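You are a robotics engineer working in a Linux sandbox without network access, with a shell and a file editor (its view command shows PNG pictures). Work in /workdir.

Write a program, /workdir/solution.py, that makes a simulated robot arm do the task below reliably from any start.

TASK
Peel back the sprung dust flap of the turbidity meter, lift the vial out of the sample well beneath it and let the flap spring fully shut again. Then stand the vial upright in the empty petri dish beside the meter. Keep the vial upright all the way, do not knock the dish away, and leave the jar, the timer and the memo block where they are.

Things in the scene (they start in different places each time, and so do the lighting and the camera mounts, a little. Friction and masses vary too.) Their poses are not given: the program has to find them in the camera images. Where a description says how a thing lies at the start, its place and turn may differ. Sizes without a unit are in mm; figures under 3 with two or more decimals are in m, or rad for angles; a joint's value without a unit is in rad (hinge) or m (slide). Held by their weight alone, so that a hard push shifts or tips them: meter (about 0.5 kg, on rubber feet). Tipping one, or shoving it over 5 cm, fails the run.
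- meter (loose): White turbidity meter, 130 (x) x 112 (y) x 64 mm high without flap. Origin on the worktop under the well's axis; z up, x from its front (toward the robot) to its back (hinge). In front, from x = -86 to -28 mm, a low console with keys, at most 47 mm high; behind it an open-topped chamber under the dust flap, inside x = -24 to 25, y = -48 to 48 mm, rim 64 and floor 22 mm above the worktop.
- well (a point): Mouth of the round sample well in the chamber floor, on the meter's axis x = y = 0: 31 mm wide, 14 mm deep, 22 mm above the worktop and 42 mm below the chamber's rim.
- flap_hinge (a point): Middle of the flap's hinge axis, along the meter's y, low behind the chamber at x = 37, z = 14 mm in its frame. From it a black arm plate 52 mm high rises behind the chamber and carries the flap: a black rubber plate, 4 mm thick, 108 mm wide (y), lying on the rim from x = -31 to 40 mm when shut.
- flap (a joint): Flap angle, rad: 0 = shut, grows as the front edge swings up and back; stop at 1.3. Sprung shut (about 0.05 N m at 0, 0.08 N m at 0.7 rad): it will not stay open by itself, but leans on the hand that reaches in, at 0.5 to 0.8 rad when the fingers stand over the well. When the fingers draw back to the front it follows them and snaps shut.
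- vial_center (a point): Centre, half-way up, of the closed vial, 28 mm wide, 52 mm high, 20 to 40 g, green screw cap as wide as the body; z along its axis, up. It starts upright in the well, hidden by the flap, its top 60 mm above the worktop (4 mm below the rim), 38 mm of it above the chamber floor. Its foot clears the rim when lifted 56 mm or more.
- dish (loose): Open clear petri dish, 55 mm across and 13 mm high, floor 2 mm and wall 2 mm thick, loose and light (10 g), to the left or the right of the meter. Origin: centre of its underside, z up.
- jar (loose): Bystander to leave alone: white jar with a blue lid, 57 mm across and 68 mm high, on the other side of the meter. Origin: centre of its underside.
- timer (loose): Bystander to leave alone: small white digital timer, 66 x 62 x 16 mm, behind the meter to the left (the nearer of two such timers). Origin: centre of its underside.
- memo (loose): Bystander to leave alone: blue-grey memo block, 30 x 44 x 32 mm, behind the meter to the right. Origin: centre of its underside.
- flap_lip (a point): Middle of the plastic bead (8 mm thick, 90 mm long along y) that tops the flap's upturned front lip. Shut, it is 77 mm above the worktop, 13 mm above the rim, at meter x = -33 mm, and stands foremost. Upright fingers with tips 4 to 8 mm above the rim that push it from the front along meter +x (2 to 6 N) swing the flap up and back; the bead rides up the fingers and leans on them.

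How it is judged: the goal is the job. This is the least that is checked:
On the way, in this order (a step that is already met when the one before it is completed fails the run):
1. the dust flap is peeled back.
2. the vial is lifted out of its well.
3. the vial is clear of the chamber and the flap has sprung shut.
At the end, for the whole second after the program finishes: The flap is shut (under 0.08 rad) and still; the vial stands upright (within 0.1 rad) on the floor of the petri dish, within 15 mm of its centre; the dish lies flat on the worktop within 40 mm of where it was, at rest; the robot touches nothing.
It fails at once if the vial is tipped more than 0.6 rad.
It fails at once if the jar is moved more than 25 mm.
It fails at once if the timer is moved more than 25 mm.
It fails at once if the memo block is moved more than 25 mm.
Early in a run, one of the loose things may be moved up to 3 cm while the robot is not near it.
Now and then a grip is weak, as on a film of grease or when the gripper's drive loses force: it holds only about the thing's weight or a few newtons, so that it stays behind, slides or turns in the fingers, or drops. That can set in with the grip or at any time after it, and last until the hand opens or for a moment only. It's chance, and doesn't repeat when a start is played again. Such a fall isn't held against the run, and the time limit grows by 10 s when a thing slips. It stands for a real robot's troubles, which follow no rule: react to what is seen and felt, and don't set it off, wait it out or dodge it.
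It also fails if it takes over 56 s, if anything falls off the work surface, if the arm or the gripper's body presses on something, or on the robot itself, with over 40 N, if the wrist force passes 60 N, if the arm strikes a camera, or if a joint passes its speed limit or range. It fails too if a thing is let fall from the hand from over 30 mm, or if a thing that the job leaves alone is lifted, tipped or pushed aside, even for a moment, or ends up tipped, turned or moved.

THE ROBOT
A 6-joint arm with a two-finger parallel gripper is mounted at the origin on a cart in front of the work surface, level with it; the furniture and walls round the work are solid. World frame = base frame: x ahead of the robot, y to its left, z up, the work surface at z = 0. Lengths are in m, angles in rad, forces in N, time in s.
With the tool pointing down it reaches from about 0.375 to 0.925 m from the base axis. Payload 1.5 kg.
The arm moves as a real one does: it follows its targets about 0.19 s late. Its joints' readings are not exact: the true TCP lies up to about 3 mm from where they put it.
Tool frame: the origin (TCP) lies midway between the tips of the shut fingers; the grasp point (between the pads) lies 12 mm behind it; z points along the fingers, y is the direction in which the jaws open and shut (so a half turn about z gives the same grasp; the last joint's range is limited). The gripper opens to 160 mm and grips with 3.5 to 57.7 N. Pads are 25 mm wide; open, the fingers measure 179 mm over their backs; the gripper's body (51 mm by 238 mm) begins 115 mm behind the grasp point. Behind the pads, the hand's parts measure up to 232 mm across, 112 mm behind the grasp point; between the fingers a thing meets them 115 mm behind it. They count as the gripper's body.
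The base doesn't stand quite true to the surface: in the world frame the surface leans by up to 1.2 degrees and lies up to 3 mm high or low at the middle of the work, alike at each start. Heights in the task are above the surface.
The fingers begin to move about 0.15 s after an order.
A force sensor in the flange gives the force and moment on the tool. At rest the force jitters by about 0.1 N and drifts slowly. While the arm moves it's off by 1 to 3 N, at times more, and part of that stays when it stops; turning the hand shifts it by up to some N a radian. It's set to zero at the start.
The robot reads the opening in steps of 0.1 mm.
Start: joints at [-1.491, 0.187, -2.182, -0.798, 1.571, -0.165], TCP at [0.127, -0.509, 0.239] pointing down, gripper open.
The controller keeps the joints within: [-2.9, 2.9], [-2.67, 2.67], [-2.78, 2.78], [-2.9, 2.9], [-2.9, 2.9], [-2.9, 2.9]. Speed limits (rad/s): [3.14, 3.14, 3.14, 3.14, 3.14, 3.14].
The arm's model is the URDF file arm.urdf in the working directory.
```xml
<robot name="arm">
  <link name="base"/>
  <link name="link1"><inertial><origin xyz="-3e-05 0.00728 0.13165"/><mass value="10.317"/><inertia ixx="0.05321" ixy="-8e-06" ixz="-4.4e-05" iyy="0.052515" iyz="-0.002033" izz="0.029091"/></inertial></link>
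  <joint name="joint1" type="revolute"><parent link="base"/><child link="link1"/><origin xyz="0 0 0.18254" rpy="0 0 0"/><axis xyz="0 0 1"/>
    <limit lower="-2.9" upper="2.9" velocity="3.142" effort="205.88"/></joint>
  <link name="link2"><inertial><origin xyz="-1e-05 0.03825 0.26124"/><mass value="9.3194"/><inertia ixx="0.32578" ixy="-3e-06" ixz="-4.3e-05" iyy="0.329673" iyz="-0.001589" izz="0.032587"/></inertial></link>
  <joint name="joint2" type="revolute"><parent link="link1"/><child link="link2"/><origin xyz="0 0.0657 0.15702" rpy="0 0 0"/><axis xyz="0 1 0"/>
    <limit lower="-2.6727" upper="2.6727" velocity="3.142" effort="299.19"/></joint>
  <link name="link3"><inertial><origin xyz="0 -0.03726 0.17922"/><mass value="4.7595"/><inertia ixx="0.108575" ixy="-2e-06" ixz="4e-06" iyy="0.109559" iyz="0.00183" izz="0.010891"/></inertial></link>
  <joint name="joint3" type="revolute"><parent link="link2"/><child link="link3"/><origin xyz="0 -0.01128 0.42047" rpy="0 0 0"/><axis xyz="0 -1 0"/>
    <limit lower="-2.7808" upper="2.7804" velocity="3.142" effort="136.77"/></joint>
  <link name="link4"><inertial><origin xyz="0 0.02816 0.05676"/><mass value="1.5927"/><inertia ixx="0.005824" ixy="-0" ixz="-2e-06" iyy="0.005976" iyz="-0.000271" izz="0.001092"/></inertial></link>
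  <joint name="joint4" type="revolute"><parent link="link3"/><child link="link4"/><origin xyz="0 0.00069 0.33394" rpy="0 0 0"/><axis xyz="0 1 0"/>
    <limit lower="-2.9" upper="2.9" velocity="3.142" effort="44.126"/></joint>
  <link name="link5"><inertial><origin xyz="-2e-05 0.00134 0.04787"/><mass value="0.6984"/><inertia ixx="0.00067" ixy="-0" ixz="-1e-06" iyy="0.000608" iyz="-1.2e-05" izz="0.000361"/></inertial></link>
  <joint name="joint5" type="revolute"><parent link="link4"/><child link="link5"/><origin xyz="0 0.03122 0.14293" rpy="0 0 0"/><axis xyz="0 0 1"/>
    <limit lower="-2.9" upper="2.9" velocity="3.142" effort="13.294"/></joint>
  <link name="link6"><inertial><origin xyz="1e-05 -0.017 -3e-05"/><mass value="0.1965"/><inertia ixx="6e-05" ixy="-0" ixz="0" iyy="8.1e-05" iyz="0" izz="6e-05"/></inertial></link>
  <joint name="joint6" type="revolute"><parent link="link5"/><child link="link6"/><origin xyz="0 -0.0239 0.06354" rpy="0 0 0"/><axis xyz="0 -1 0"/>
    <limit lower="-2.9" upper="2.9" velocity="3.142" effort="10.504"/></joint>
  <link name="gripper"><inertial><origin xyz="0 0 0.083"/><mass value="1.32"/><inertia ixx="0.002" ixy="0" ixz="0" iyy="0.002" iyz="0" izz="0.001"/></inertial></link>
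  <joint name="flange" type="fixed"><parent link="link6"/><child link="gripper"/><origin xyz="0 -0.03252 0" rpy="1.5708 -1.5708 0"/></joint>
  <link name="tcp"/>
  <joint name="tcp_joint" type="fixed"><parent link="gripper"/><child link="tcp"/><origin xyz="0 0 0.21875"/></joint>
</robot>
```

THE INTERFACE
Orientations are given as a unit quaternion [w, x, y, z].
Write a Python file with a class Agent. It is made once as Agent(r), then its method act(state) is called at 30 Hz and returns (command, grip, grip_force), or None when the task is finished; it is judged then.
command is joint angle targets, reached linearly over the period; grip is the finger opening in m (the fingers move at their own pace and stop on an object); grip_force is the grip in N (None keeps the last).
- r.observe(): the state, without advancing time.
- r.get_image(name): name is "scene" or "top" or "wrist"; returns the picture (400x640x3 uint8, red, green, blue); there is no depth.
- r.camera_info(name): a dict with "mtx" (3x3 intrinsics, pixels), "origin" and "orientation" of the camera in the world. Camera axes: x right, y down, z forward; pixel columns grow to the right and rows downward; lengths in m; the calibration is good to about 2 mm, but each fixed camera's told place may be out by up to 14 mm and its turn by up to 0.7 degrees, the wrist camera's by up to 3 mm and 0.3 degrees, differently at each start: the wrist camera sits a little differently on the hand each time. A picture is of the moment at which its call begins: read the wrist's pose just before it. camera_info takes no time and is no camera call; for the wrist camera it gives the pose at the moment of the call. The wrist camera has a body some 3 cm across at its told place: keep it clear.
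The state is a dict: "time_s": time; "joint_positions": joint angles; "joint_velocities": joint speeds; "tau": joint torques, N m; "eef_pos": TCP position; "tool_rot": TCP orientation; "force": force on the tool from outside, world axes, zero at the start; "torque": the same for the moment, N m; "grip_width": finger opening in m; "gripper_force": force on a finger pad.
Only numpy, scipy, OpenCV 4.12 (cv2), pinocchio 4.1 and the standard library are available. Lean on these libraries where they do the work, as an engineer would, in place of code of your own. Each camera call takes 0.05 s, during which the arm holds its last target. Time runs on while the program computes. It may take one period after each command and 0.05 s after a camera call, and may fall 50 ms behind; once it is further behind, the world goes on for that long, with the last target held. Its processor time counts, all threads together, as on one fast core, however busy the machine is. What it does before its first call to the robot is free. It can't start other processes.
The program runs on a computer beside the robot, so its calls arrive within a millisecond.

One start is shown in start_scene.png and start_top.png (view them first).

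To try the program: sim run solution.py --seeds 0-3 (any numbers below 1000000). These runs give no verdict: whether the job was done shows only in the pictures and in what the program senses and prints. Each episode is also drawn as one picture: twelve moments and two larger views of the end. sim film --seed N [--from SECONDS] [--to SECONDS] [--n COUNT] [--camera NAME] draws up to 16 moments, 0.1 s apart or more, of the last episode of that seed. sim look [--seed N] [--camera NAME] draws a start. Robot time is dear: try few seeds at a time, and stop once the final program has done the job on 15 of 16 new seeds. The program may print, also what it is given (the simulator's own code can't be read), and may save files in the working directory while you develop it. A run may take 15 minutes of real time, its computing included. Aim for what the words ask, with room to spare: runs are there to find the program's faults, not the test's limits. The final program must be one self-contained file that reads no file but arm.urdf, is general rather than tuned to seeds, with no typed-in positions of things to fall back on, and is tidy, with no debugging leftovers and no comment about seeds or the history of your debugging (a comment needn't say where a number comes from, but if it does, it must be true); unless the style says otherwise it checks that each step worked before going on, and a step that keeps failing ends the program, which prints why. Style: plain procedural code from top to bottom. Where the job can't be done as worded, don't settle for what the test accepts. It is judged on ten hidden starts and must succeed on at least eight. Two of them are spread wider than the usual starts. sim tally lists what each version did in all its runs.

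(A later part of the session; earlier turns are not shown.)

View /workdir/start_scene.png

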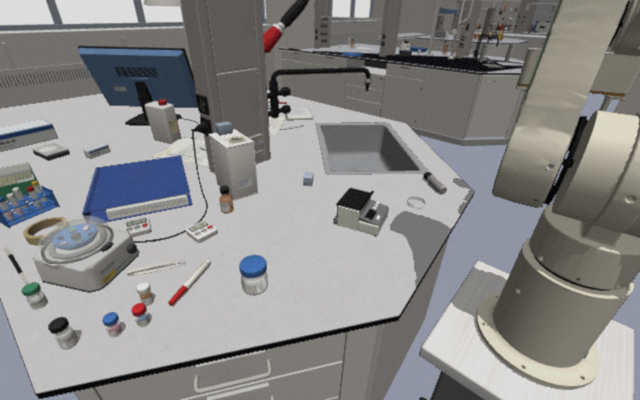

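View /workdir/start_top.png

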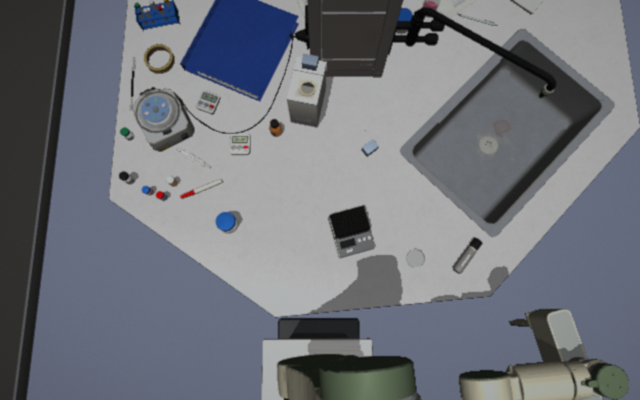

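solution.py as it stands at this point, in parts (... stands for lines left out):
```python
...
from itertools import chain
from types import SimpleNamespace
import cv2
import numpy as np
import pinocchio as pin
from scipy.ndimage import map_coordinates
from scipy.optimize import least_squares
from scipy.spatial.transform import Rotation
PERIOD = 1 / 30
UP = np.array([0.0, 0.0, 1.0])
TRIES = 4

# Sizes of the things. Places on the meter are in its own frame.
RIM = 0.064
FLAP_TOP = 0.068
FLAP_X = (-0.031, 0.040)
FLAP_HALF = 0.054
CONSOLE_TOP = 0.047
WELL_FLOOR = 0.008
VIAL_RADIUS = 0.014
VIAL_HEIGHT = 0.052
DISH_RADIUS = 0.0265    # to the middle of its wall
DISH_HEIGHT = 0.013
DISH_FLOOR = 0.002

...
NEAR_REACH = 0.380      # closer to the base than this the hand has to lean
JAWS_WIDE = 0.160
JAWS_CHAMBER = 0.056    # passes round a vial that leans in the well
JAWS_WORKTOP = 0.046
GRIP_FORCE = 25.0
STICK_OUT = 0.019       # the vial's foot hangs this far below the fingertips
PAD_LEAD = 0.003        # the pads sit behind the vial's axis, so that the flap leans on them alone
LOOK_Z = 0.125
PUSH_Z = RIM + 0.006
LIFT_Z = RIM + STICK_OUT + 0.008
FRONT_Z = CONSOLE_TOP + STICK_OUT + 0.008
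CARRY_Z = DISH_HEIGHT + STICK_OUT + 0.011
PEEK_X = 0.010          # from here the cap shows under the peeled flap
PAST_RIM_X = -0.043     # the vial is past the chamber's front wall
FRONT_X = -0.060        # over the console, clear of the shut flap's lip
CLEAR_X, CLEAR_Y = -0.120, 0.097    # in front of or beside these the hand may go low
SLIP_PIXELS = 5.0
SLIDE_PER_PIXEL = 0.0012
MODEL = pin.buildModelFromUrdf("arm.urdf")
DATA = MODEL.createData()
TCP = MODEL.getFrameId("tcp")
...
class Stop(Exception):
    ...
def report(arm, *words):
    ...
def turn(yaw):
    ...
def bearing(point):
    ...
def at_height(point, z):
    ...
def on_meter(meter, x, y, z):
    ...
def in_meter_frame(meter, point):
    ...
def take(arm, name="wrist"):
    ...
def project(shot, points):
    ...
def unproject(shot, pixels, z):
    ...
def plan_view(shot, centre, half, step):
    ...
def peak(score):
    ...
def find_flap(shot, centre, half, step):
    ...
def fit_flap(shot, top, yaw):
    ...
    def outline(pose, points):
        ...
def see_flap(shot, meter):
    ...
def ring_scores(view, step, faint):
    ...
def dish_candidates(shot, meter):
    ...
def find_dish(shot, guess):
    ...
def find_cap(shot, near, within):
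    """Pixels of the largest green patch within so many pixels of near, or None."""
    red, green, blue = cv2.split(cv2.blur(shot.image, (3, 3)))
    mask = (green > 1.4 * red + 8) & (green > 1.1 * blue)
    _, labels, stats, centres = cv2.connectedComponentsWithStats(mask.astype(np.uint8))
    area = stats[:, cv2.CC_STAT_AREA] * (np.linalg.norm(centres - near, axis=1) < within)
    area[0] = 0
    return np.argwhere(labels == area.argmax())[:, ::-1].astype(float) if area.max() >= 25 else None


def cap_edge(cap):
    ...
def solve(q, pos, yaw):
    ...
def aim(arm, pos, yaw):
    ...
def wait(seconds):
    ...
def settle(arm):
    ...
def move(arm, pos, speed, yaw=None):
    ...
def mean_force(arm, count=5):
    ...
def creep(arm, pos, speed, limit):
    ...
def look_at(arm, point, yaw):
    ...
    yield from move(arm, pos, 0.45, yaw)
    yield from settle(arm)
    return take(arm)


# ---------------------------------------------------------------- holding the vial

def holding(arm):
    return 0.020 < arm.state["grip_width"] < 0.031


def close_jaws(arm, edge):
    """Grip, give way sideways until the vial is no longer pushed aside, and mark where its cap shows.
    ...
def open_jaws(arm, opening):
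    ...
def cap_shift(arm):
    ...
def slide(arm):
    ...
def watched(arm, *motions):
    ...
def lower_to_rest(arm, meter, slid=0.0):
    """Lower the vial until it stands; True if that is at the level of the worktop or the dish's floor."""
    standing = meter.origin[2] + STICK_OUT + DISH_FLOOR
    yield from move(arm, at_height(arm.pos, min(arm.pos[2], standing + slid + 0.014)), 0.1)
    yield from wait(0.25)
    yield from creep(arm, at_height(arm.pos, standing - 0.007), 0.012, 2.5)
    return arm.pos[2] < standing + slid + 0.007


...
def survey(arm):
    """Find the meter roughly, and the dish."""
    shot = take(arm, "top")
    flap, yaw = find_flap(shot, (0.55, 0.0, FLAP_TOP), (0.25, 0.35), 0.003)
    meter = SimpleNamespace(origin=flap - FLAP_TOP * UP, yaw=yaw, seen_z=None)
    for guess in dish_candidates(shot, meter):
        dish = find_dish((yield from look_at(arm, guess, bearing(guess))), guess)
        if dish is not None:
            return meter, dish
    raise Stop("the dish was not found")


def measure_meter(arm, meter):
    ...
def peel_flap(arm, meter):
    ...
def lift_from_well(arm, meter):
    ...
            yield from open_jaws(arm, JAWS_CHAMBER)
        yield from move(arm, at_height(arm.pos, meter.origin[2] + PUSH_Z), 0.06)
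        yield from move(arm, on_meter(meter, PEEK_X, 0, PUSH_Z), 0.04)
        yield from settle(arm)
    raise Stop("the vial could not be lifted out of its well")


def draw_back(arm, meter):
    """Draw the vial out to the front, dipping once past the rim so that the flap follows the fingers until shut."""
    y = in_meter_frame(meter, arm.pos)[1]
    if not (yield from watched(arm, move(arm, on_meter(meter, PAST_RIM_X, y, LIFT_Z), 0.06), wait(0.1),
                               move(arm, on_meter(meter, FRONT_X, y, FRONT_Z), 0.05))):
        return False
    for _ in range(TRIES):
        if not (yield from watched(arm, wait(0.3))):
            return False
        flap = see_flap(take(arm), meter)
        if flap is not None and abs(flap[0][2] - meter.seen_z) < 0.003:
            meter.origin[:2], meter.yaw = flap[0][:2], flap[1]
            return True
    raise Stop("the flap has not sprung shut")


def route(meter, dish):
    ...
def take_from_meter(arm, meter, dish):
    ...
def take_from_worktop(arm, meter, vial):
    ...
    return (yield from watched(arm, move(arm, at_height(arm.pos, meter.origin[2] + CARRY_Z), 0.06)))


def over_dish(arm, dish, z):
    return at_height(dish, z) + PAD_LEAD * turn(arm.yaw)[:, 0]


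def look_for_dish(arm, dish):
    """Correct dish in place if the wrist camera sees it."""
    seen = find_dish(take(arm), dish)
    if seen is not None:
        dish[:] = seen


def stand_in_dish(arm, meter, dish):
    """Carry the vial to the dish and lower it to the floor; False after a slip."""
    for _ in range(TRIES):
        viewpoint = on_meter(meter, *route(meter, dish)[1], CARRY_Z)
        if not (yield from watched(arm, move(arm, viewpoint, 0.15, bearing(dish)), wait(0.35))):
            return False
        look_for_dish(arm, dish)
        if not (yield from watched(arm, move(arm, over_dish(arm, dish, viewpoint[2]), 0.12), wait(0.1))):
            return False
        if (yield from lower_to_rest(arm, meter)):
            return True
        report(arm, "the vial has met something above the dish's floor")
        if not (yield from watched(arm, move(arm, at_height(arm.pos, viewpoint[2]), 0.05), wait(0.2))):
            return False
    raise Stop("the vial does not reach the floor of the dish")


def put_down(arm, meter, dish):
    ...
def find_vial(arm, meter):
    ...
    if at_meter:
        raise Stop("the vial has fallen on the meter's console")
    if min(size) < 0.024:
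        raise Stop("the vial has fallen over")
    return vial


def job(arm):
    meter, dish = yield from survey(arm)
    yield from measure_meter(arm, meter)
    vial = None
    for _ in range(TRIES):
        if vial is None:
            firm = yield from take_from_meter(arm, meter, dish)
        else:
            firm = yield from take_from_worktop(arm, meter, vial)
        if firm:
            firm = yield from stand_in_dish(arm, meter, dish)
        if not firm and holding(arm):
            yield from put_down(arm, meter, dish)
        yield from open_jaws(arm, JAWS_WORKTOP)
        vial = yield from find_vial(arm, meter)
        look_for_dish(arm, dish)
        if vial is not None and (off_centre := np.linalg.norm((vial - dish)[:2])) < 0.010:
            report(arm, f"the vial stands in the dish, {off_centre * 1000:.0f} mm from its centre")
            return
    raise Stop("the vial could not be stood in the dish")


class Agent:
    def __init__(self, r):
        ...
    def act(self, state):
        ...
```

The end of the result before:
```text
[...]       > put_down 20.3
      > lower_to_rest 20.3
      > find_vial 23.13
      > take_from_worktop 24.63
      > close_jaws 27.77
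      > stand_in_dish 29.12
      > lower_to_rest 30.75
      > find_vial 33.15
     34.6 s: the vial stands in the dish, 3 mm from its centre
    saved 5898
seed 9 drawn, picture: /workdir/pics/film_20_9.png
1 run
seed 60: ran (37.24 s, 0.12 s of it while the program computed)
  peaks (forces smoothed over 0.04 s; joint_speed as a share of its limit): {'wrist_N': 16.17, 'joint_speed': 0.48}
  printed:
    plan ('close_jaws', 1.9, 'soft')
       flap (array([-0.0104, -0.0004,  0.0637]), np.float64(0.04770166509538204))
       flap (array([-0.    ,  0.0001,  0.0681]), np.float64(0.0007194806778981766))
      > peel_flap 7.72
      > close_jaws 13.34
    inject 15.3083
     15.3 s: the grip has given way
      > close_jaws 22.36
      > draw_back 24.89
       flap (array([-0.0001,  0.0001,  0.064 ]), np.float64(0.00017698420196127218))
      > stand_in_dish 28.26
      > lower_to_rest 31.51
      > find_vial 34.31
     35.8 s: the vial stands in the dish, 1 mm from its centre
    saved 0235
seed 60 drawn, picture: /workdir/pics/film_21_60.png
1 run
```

```bash
cd /workdir; python3 - <<'E'
s=open('solution.py').read()
def sub(a,b):
    global s
    assert s.count(a)==1,a
    s=s.replace(a,b)
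sub('''        flap = see_flap(take(arm), meter)
        if flap is not None and abs(flap[0][2] - meter.seen_z) < 0.003:
            meter.origin[:2], meter.yaw = flap[0][:2], flap[1]
            return True
''','''        if flap_is_shut(take(arm), meter):
            return True
''')
sub('''def draw_back''','''def flap_is_shut(shot, meter):
    """Whether the flap looks as it did before it was opened; if so, note where the meter now stands."""
    flap = see_flap(shot, meter)
    meter.seen_shut = flap is not None and abs(flap[0][2] - meter.seen_z) < 0.003
    if meter.seen_shut:
        meter.origin[:2], meter.yaw = flap[0][:2], flap[1]
    return meter.seen_shut


def draw_back''')
sub("seen_z=None)","seen_z=None, seen_shut=False)")
sub('''        look_for_dish(arm, dish)
        if vial is not None and (off_centre := np.linalg.norm((vial - dish)[:2])) < 0.010:
''','''        if vial is None:
            continue
        look_for_dish(arm, dish)
        if not meter.seen_shut and not flap_is_shut((yield from look_at(arm, meter.origin, meter.yaw)), meter):
            raise Stop("the flap has not sprung shut")
        off_centre = np.linalg.norm((vial - dish)[:2])
        if off_centre < 0.010:
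''')
sub("standing - 0.007), 0.012, 2.5)","standing - 0.007), 0.010, 2.5)")
sub('''def job(arm):
''','''def job(arm):
    """The whole task. A slip sends it round again, from wherever the vial then stands."""
''')
open('solution.py','w').write(s)
E
cat > t8.py <<'E'
from solution import *
import pickle,glob
for f in sorted(glob.glob('d/r_*')):
    o=pickle.load(open(f,'rb')); A=[];G=[]
    for s in o['shots']:
        st=s['st']
        if .02<st['grip_width']<.031 and st['eef_pos'][2]>0.04 and st['gripper_force']>20:
            c=find_cap(SimpleNamespace(**s),np.array([285,290]),80)
            if c is not None:
                A.append((len(c),cap_edge(c)[1])); p=cv2.blur(s['image'],(3,3))[c[:,1].astype(int),c[:,0].astype(int)].astype(float); G.append((np.percentile(p[:,1]-1.4*p[:,0]-8,30),np.percentile(p[:,1]/p[:,2],30)))
    A=np.array(A); print(f,len(A),'area',np.percentile(A[:,0],[10,50]),'row',np.percentile(A[:,1],[0,50,100]).round(1),'margin',np.min(G,0).round(2))
E
python3 t8.py; sed -n '/the steps/,$p' solution.py
```

```text
d/r_0235.pk 39 area [2349.6 2421. ] row [306.2 306.9 308.1] margin [15.2   1.39]
d/r_0592.pk 8 area [1858.5 2590.5] row [309.2 310.2 310.3] margin [27.2   1.35]
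d/r_0712.pk 32 area [2377.2 2389. ] row [310.2 310.2 312.1] margin [16.8   1.39]
d/r_1933.pk 33 area [2423.4 2432. ] row [312.1 312.1 313.2] margin [16.2   1.37]
d/r_2149.pk 40 area [2302.9 2353.5] row [311.1 311.3 313.1] margin [11.   1.4]
d/r_2202.pk 9 area [1801. 2519.] row [310.2 311.2 311.9] margin [21.    1.35]
d/r_2664.pk 35 area [2232.6 2321. ] row [300.  305.2 306.8] margin [13.14  1.4 ]
d/r_2722.pk 4 area [1675.9 2372. ] row [305.1 305.2 306.2] margin [15.8   1.36]
d/r_3929.pk 15 area [2293.4 2412. ] row [309.2 310.1 311.1] margin [20.8   1.35]
d/r_4337.pk 34 area [2124.2 2392. ] row [310.2 311.2 313. ] margin [2.4  1.29]
d/r_4769.pk 35 area [2313.8 2347. ] row [307.1 307.2 309.1] margin [11.    1.43]
d/r_5450.pk 33 area [2498.2 2514. ] row [313.  313.1 314.2] margin [18.    1.35]
d/r_5898.pk 37 area [1902. 2116.] row [308.1 308.2 309.2] margin [3.4 1.3]
d/r_8703.pk 34 area [2422.6 2435. ] row [311.1 311.2 312.2] margin [11.2   1.37]
d/r_8819.pk 32 area [2183.4 2542.5] row [291.1 291.9 312. ] margin [11.2  1.4]
# ---------------------------------------------------------------- the steps

def survey(arm):
    """Find the meter roughly, and the dish."""
    shot = take(arm, "top")
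    flap, yaw = find_flap(shot, (0.55, 0.0, FLAP_TOP), (0.25, 0.35), 0.003)
    meter = SimpleNamespace(origin=flap - FLAP_TOP * UP, yaw=yaw, seen_z=None, seen_shut=False)
    for guess in dish_candidates(shot, meter):
        dish = find_dish((yield from look_at(arm, guess, bearing(guess))), guess)
        if dish is not None:
            return meter, dish
    raise Stop("the dish was not found")


def measure_meter(arm, meter):
    """Fix the meter's place from two wrist pictures that agree, and its height by touching the flap."""
    for _ in range(TRIES + 1):
        expected = on_meter(meter, 0, 0, FLAP_TOP)
        flap = see_flap((yield from look_at(arm, expected, meter.yaw)), meter)
        if flap is not None:
            top, meter.yaw = flap
            meter.origin, meter.seen_z = top - FLAP_TOP * UP, top[2]
            if np.linalg.norm(top - expected) < 0.002:
                break
    else:
        raise Stop("the meter's flap could not be made out")
    arm.opening = JAWS_CHAMBER
    yield from move(arm, on_meter(meter, 0.005, 0, FLAP_TOP + 0.040), 0.15, meter.yaw)
    yield from move(arm, on_meter(meter, 0.005, 0, FLAP_TOP + 0.012), 0.05)
    yield from settle(arm)
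    if not (yield from creep(arm, on_meter(meter, 0.005, 0, FLAP_TOP - 0.007), 0.008, 2.5)):
        raise Stop("the flap was not felt where it was seen")
    meter.origin[2] = arm.pos[2] - FLAP_TOP
    yield from move(arm, arm.pos + 0.032 * UP, 0.1)


def peel_flap(arm, meter):
    """Push the flap back with the open fingers until they stand over the well."""
    arm.opening = JAWS_CHAMBER
    yield from move(arm, at_height(on_meter(meter, FRONT_X, 0, 0), arm.pos[2]), 0.15, meter.yaw)
    yield from move(arm, on_meter(meter, FRONT_X, 0, PUSH_Z), 0.06)
    yield from settle(arm)
    if (yield from creep(arm, on_meter(meter, PEEK_X, 0, PUSH_Z), 0.04, 12.0)):
        raise Stop("the flap would not give way")


def lift_from_well(arm, meter):
    """With the flap leaning on the fingers, grip the vial and raise it above the rim."""
    top = on_meter(meter, 0, 0, WELL_FLOOR + VIAL_HEIGHT)
    seat = on_meter(meter, PAD_LEAD, 0, WELL_FLOOR + STICK_OUT)
    for _ in range(TRIES):
        yield from wait(0.1)
        shot = take(arm)
        cap = find_cap(shot, project(shot, top), 80)
        if cap is None:
            raise Stop("no vial is to be seen under the flap")
        yield from move(arm, at_height(seat, arm.pos[2]), 0.04)
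        if not (yield from creep(arm, seat, 0.03, 6.0)):
            yield from close_jaws(arm, unproject(shot, cap_edge(cap), top[2]))
            seat = arm.pos
            if (yield from watched(arm, move(arm, at_height(seat, meter.origin[2] + LIFT_Z), 0.06), wait(0.25))):
                shift = cap_shift(arm)
                if shift is not None and abs(shift) <= SLIP_PIXELS:
                    return
                report(arm, "the vial has not come up with the hand")
            yield from wait(0.25)
            if holding(arm):
                yield from creep(arm, seat, 0.025, 4.0)
            yield from open_jaws(arm, JAWS_CHAMBER)
        yield from move(arm, at_height(arm.pos, meter.origin[2] + PUSH_Z), 0.06)
        yield from move(arm, on_meter(meter, PEEK_X, 0, PUSH_Z), 0.04)
        yield from settle(arm)
    raise Stop("the vial could not be lifted out of its well")


def flap_is_shut(shot, meter):
    """Whether the flap looks as it did before it was opened; if so, note where the meter now stands."""
    flap = see_flap(shot, meter)
    meter.seen_shut = flap is not None and abs(flap[0][2] - meter.seen_z) < 0.003
    if meter.seen_shut:
        meter.origin[:2], meter.yaw = flap[0][:2], flap[1]
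    return meter.seen_shut


def draw_back(arm, meter):
    """Draw the vial out to the front, dipping once past the rim so that the flap follows the fingers until shut."""
    y = in_meter_frame(meter, arm.pos)[1]
    if not (yield from watched(arm, move(arm, on_meter(meter, PAST_RIM_X, y, LIFT_Z), 0.06), wait(0.1),
                               move(arm, on_meter(meter, FRONT_X, y, FRONT_Z), 0.05))):
        return False
    for _ in range(TRIES):
        if not (yield from watched(arm, wait(0.3))):
            return False
        if flap_is_shut(take(arm), meter):
            return True
    raise Stop("the flap has not sprung shut")


def route(meter, dish):
    """Where the hand leaves the meter and goes low, and where it sees the dish past the vial, as meter x, y."""
    side = np.sign(in_meter_frame(meter, dish)[1])
    x, y, _ = in_meter_frame(meter, turn(-side * 0.07 / np.hypot(*dish[:2])) @ dish)
    if x > CLEAR_X and abs(y) < CLEAR_Y:
        x, y, _ = in_meter_frame(meter, dish) - [0.055, 0, 0]
        y = y if x < CLEAR_X else side * max(abs(y), CLEAR_Y)
    gate = (CLEAR_X, np.clip(y, -CLEAR_Y, CLEAR_Y)) if x < CLEAR_X else (FRONT_X, side * CLEAR_Y)
    return gate, (x, y)


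def take_from_meter(arm, meter, dish):
    """Bring the vial out from under the flap and down beside the meter; False after a slip."""
    yield from peel_flap(arm, meter)
    yield from lift_from_well(arm, meter)
    gate, _ = route(meter, dish)
    if (yield from draw_back(arm, meter)) and (
            yield from watched(arm, move(arm, on_meter(meter, *gate, FRONT_Z), 0.15))):
        return (yield from watched(arm, move(arm, on_meter(meter, *gate, CARRY_Z), 0.1)))
    # The meter has no level place for a slipping vial, so take it off first.
    x, y, _ = in_meter_frame(meter, arm.pos)
    if x > PAST_RIM_X:
        yield from move(arm, on_meter(meter, PAST_RIM_X, y, LIFT_Z + min(slide(arm), 0.015)), 0.1)
    if x > FRONT_X:
        yield from move(arm, on_meter(meter, FRONT_X, y, FRONT_Z + min(slide(arm), 0.015)), 0.1)
    if holding(arm):
        yield from move(arm, at_height(on_meter(meter, *gate, 0), arm.pos[2]), 0.15)
    return False


def take_from_worktop(arm, meter, vial):
    """Pick up the vial where it stands; False after a slip."""
    forward = turn(arm.yaw)[:, 0]
    pos = vial + PAD_LEAD * forward
    yield from move(arm, at_height(pos, arm.pos[2]), 0.2)
    yield from move(arm, at_height(pos, meter.origin[2] + VIAL_HEIGHT + 0.010), 0.12)
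    yield from wait(0.25)
    if (yield from creep(arm, at_height(pos, meter.origin[2] + STICK_OUT + 0.001), 0.03, 4.0)):
        return False
    yield from close_jaws(arm, vial - VIAL_RADIUS * forward)
    return (yield from watched(arm, move(arm, at_height(arm.pos, meter.origin[2] + CARRY_Z), 0.06)))


def over_dish(arm, dish, z):
    return at_height(dish, z) + PAD_LEAD * turn(arm.yaw)[:, 0]


def look_for_dish(arm, dish):
    """Correct dish in place if the wrist camera sees it."""
    seen = find_dish(take(arm), dish)
    if seen is not None:
        dish[:] = seen


def stand_in_dish(arm, meter, dish):
    """Carry the vial to the dish and lower it to the floor; False after a slip."""
    for _ in range(TRIES):
        viewpoint = on_meter(meter, *route(meter, dish)[1], CARRY_Z)
        if not (yield from watched(arm, move(arm, viewpoint, 0.15, bearing(dish)), wait(0.35))):
            return False
        look_for_dish(arm, dish)
        if not (yield from watched(arm, move(arm, over_dish(arm, dish, viewpoint[2]), 0.12), wait(0.1))):
            return False
        if (yield from lower_to_rest(arm, meter)):
            return True
        report(arm, "the vial has met something above the dish's floor")
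        if not (yield from watched(arm, move(arm, at_height(arm.pos, viewpoint[2]), 0.05), wait(0.2))):
            return False
    raise Stop("the vial does not reach the floor of the dish")


def put_down(arm, meter, dish):
    """Stand a slipping vial on the worktop, or in the dish if it would otherwise meet the rim."""
    look_for_dish(arm, dish)
    if np.linalg.norm((arm.pos - dish)[:2]) < DISH_RADIUS + VIAL_RADIUS + 0.008:
        yield from move(arm, at_height(arm.pos, max(arm.pos[2], meter.origin[2] + CARRY_Z + slide(arm))), 0.1)
        yield from move(arm, over_dish(arm, dish, arm.pos[2]), 0.12)
    yield from lower_to_rest(arm, meter, slide(arm))


def find_vial(arm, meter):
    """Rise and look for the vial: the centre of its top, or None if it is back in the chamber."""
    yield from move(arm, at_height(arm.pos, LOOK_Z), 0.15)
    vial = at_height(arm.pos, meter.origin[2] + VIAL_HEIGHT + DISH_FLOOR / 2)
    for _ in range(TRIES):
        expected = vial
        shot = yield from look_at(arm, expected, arm.yaw)
        cap = find_cap(shot, project(shot, expected), 220)
        if cap is not None:
            outline = unproject(shot, cv2.convexHull(cap.astype(np.float32))[:, 0], vial[2])
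            centre, size, _ = cv2.minAreaRect(outline[:, :2].astype(np.float32))
            vial = np.append(centre, vial[2])
        if np.linalg.norm(vial - expected) < 0.015:
            break
    x, y, _ = in_meter_frame(meter, vial)
    at_meter = -0.086 < x < FLAP_X[1] and abs(y) < FLAP_HALF
    if at_meter and (cap is None or x > FLAP_X[0]):
        return None
    if cap is None:
        raise Stop("the vial is lost from sight")
    if at_meter:
        raise Stop("the vial has fallen on the meter's console")
    if min(size) < 0.024:
        raise Stop("the vial has fallen over")
    return vial


def job(arm):
    """The whole task. A slip sends it round again, from wherever the vial then stands."""
    meter, dish = yield from survey(arm)
    yield from measure_meter(arm, meter)
    vial = None
    for _ in range(TRIES):
        if vial is None:
            firm = yield from take_from_meter(arm, meter, dish)
        else:
            firm = yield from take_from_worktop(arm, meter, vial)
        if firm:
            firm = yield from stand_in_dish(arm, meter, dish)
        if not firm and holding(arm):
            yield from put_down(arm, meter, dish)
        yield from open_jaws(arm, JAWS_WORKTOP)
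        vial = yield from find_vial(arm, meter)
        if vial is None:
            continue
        look_for_dish(arm, dish)
        if not meter.seen_shut and not flap_is_shut((yield from look_at(arm, meter.origin, meter.yaw)), meter):
            raise Stop("the flap has not sprung shut")
        off_centre = np.linalg.norm((vial - dish)[:2])
        if off_centre < 0.010:
            report(arm, f"the vial stands in the dish, {off_centre * 1000:.0f} mm from its centre")
            return
    raise Stop("the vial could not be stood in the dish")


class Agent:
    def __init__(self, r):
        state = r.observe()
        rot = Rotation.from_quat(state["tool_rot"], scalar_first=True).as_matrix()
        self.arm = SimpleNamespace(robot=r, state=state, q=state["joint_positions"], pos=state["eef_pos"],
                                   yaw=bearing(rot[:, 0]), opening=JAWS_WIDE, cap_mark=None)
        self.steps = job(self.arm)

    def act(self, state):
        self.arm.state = state
        try:
            next(self.steps)
        except StopIteration:
            return None
        except Stop as reason:
            report(self.arm, "giving up:", reason)
            return None
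        return self.arm.q, self.arm.opening, GRIP_FORCE
```

```bash
cd /workdir; cat > t9.py <<'E'
from solution import *
import pickle,glob
rows=[]
def masks(im):
    r,g,b=cv2.split(cv2.blur(im,(3,3))); m0=(g>1.4*r+8)&(g>1.1*b)
    r,g,b=cv2.split(cv2.GaussianBlur(im.astype(np.float32),(0,0),1.2)); m1=(g>1.35*r+3)&(g>1.1*b+1)
    return m0,m1
worst=[]
for f in sorted(glob.glob('d/r_*')):
    o=pickle.load(open(f,'rb')); fa=0
    for s in o['shots'][1:]:
        st=s['st']; m0,m1=masks(s['image'])
        n,l,stt,c=cv2.connectedComponentsWithStats(m1.astype('u1'))
        if .02<st['grip_width']<.031 and st['eef_pos'][2]>0.04 and st['gripper_force']>20:
            worst.append((s['image'][285:300,275:295,1].mean(),s['image'],f))
        a=np.sort(stt[1:,4])[::-1]
        if len(a)>1: fa=max(fa,a[1])
    print(f,'second largest blob',fa)
worst.sort(key=lambda w:w[0]); seen=[]
for w,im,f in worst:
    if f in seen: continue
    seen.append(f); print(f,im[285:300,275:295].mean((0,1)),im[285:300,275:295].std((0,1)))
    m0,m1=masks(im); cut=lambda x:cv2.resize(x[220:400,180:400],None,fx=2,fy=2,interpolation=0)
    rows.append(np.vstack([cut((255*(im[:,:,::-1]/255.)**.6).astype('u1'))]+[cut(np.dstack([m.astype('u1')*255]*3)) for m in (m0,m1)]))
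    if len(seen)==4: break
cv2.imwrite('m.png',np.hstack(rows))
E
python3 t9.py
```

View /workdir/m.png

```text
d/r_0235.pk second largest blob 0
d/r_0592.pk second largest blob 0
d/r_0712.pk second largest blob 0
d/r_1933.pk second largest blob 0
d/r_2149.pk second largest blob 0
d/r_2202.pk second largest blob 0
d/r_2664.pk second largest blob 0
d/r_2722.pk second largest blob 0
d/r_3929.pk second largest blob 0
d/r_4337.pk second largest blob 0
d/r_4769.pk second largest blob 0
d/r_5450.pk second largest blob 0
d/r_5898.pk second largest blob 0
d/r_8703.pk second largest blob 0
d/r_8819.pk second largest blob 0
d/r_8819.pk [14.78666667 31.12333333 22.93      ] [ 7.17317844 19.42459237 12.17313025]
d/r_4769.pk [16.44333333 43.01333333 28.02333333] [5.28268766 2.59354755 3.5836837 ]
d/r_4337.pk [25.3        46.76666667 35.21      ] [3.4904632  2.49911095 2.82593347]
d/r_8703.pk [19.84       48.06666667 33.64333333] [4.040759   2.41568946 2.97816312]
```

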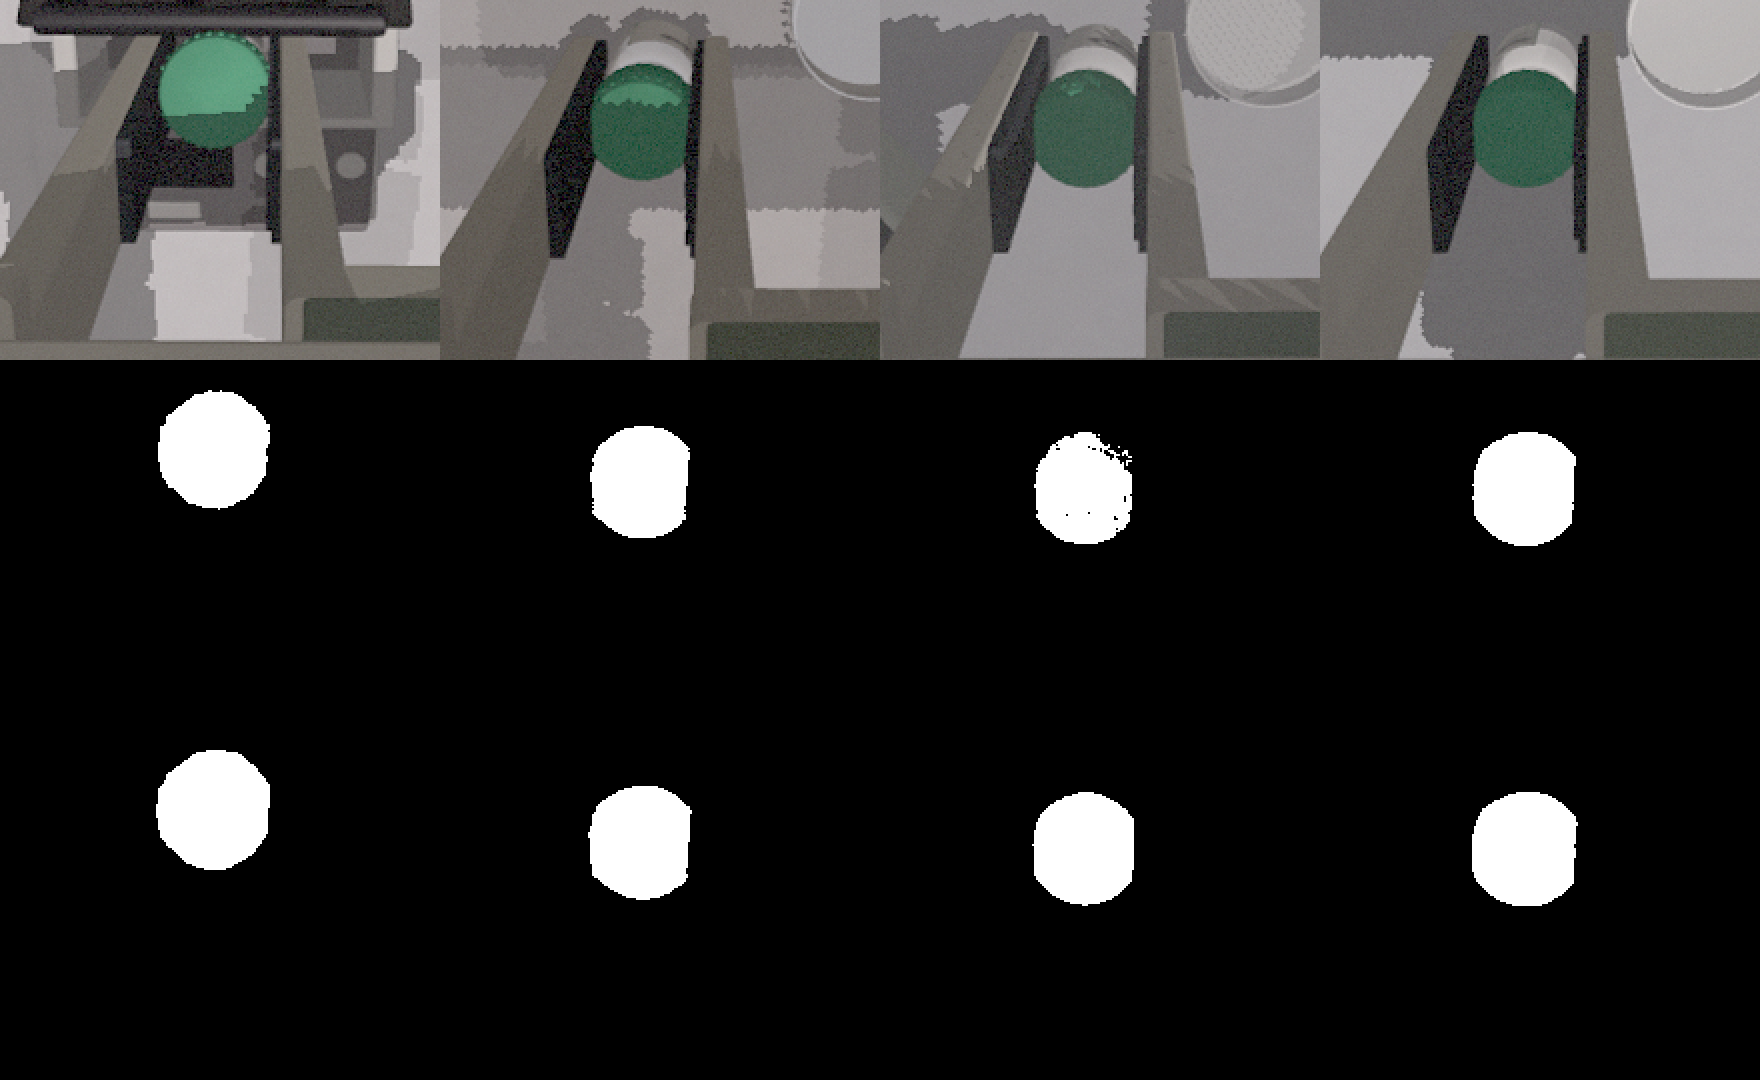

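```bash
cd /workdir; python3 - <<'E'
s=open('solution.py').read()
s=s.replace('''cv2.split(cv2.blur(shot.image, (3, 3)))
    mask = (green > 1.4 * red + 8) & (green > 1.1 * blue)''','''cv2.split(cv2.GaussianBlur(shot.image.astype(np.float32), (0, 0), 1.0))
    mask = (green > 1.3 * red + 4) & (green > 1.08 * blue + 1)''')
s=s.replace("    at_meter = -0.086 < x","    at_meter = CONSOLE_FRONT < x").replace("CONSOLE_TOP = 0.047\n","CONSOLE_FRONT = -0.086\nCONSOLE_TOP = 0.047\n")
s=s.replace('''    pos = vial + PAD_LEAD * forward
    yield from move(arm, at_height(pos, arm.pos[2]), 0.2)''','''    pos = over(arm, vial, arm.pos[2])
    yield from move(arm, pos, 0.2)''').replace('''    forward = turn(arm.yaw)[:, 0]
    pos = over''','''    pos = over''').replace("vial - VIAL_RADIUS * forward","vial - VIAL_RADIUS * turn(arm.yaw)[:, 0]")
s=s.replace('''def over_dish(arm, dish, z):
    return at_height(dish, z) + PAD_LEAD * turn(arm.yaw)[:, 0]


''','').replace("over_dish(","over(").replace('''def holding(arm):''','''def over(arm, point, z):
    """Where the fingertips are at height z when the vial's axis passes through point."""
    return at_height(point, z) + PAD_LEAD * turn(arm.yaw)[:, 0]


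def holding(arm):''')
open('solution.py','w').write(s)
E
python3 t8.py | cut -d' ' -f1-12; sim run solution.py --seeds 1000-1007
```

```text
d/r_0235.pk 39 area [2423.8 2499. ] row [306.9 307.1 308.2] margin [15.
d/r_0592.pk 8 area [1912.2 2662. ] row [309.2 311.  311.1] margin
d/r_0712.pk 32 area [2454.  2460.5] row [310.2 310.9 312.2] margin [16.4
d/r_1933.pk 33 area [2483.2 2499. ] row [312.2 312.2 313.3] margin [16.2
d/r_2149.pk 40 area [2383.9 2423.5] row [311.2 312.1 313.3] margin [11. 
d/r_2202.pk 9 area [1859.4 2593. ] row [311.  311.9 312. ]
d/r_2664.pk 35 area [2310.6 2396. ] row [300.1 305.2 307.1] margin [12.8
d/r_2722.pk 4 area [1732.5 2422.5] row [305.2 305.2 306.3] margin [15.4 
d/r_3929.pk 15 area [2376.4 2484. ] row [310.  310.2 311.2] margin
d/r_4337.pk 34 area [2398.  2481.5] row [311.1 312.  313.1] margin
d/r_4769.pk 35 area [2399. 2419.] row [307.2 308.1 309.2] margin [10.8 
d/r_5450.pk 33 area [2567.2 2583. ] row [313.2 313.2 315. ] margin
d/r_5898.pk 37 area [2184.2 2348. ] row [308.3 309.  310.1] margin
d/r_8703.pk 34 area [2495.6 2511.5] row [311.3 311.9 313. ] margin [11.
d/r_8819.pk 32 area [2270.9 2622. ] row [292.  292.1 312.2] margin
seed 1000: ran (27.17 s, 0.15 s of it while the program computed)
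  peaks (forces smoothed over 0.04 s; joint_speed as a share of its limit): {'wrist_N': 10.99, 'joint_speed': 0.48}
  printed:
     25.8 s: the vial stands in the dish, 2 mm from its centre
seed 1001: ran (26.17 s, 0.13 s of it while the program computed)
  peaks (forces smoothed over 0.04 s; joint_speed as a share of its limit): {'wrist_N': 8.79, 'joint_speed': 0.44}
  printed:
     24.8 s: the vial stands in the dish, 1 mm from its centre
seed 1002: ran (26.77 s, 0.16 s of it while the program computed)
  peaks (forces smoothed over 0.04 s; joint_speed as a share of its limit): {'wrist_N': 10.12, 'joint_speed': 0.38}
  printed:
     25.4 s: the vial stands in the dish, 3 mm from its centre
seed 1003: ran (25.56 s, 0.12 s of it while the program computed)
  peaks (forces smoothed over 0.04 s; joint_speed as a share of its limit): {'wrist_N': 8.81, 'joint_speed': 0.39}
  printed:
     24.2 s: the vial stands in the dish, 6 mm from its centre
seed 1004: ran (29.66 s, 0.14 s of it while the program computed)
  peaks (forces smoothed over 0.04 s; joint_speed as a share of its limit): {'wrist_N': 7.8, 'joint_speed': 0.48}
  printed:
     28.3 s: the vial stands in the dish, 3 mm from its centre
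seed 1005: ran (27.41 s, 0.14 s of it while the program computed)
  peaks (forces smoothed over 0.04 s; joint_speed as a share of its limit): {'wrist_N': 8.85, 'joint_speed': 0.36}
  printed:
     26.0 s: the vial stands in the dish, 5 mm from its centre
seed 1006: ran (27.8 s, 0.15 s of it while the program computed)
  peaks (forces smoothed over 0.04 s; joint_speed as a share of its limit): {'wrist_N': 6.55, 'joint_speed': 0.49}
  printed:
     26.4 s: the vial stands in the dish, 4 mm from its centre
seed 1007: ran (27.55 s, 0.13 s of it while the program computed)
  peaks (forces smoothed over 0.04 s; joint_speed as a share of its limit): {'wrist_N': 9.37, 'joint_speed': 0.49}
  printed:
     26.1 s: the vial stands in the dish, 3 mm from its centre
seed 1000 drawn, picture: /workdir/pics/film_29_1000.png
seed 1001 drawn, picture: /workdir/pics/film_29_1001.png
seed 1002 drawn, picture: /workdir/pics/film_29_1002.png
seed 1003 drawn, picture: /workdir/pics/film_29_1003.png
seed 1004 drawn, picture: /workdir/pics/film_29_1004.png
seed 1005 drawn, picture: /workdir/pics/film_29_1005.png
seed 1006 drawn, picture: /workdir/pics/film_29_1006.png
seed 1007 drawn, picture: /workdir/pics/film_29_1007.png
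8 run
```

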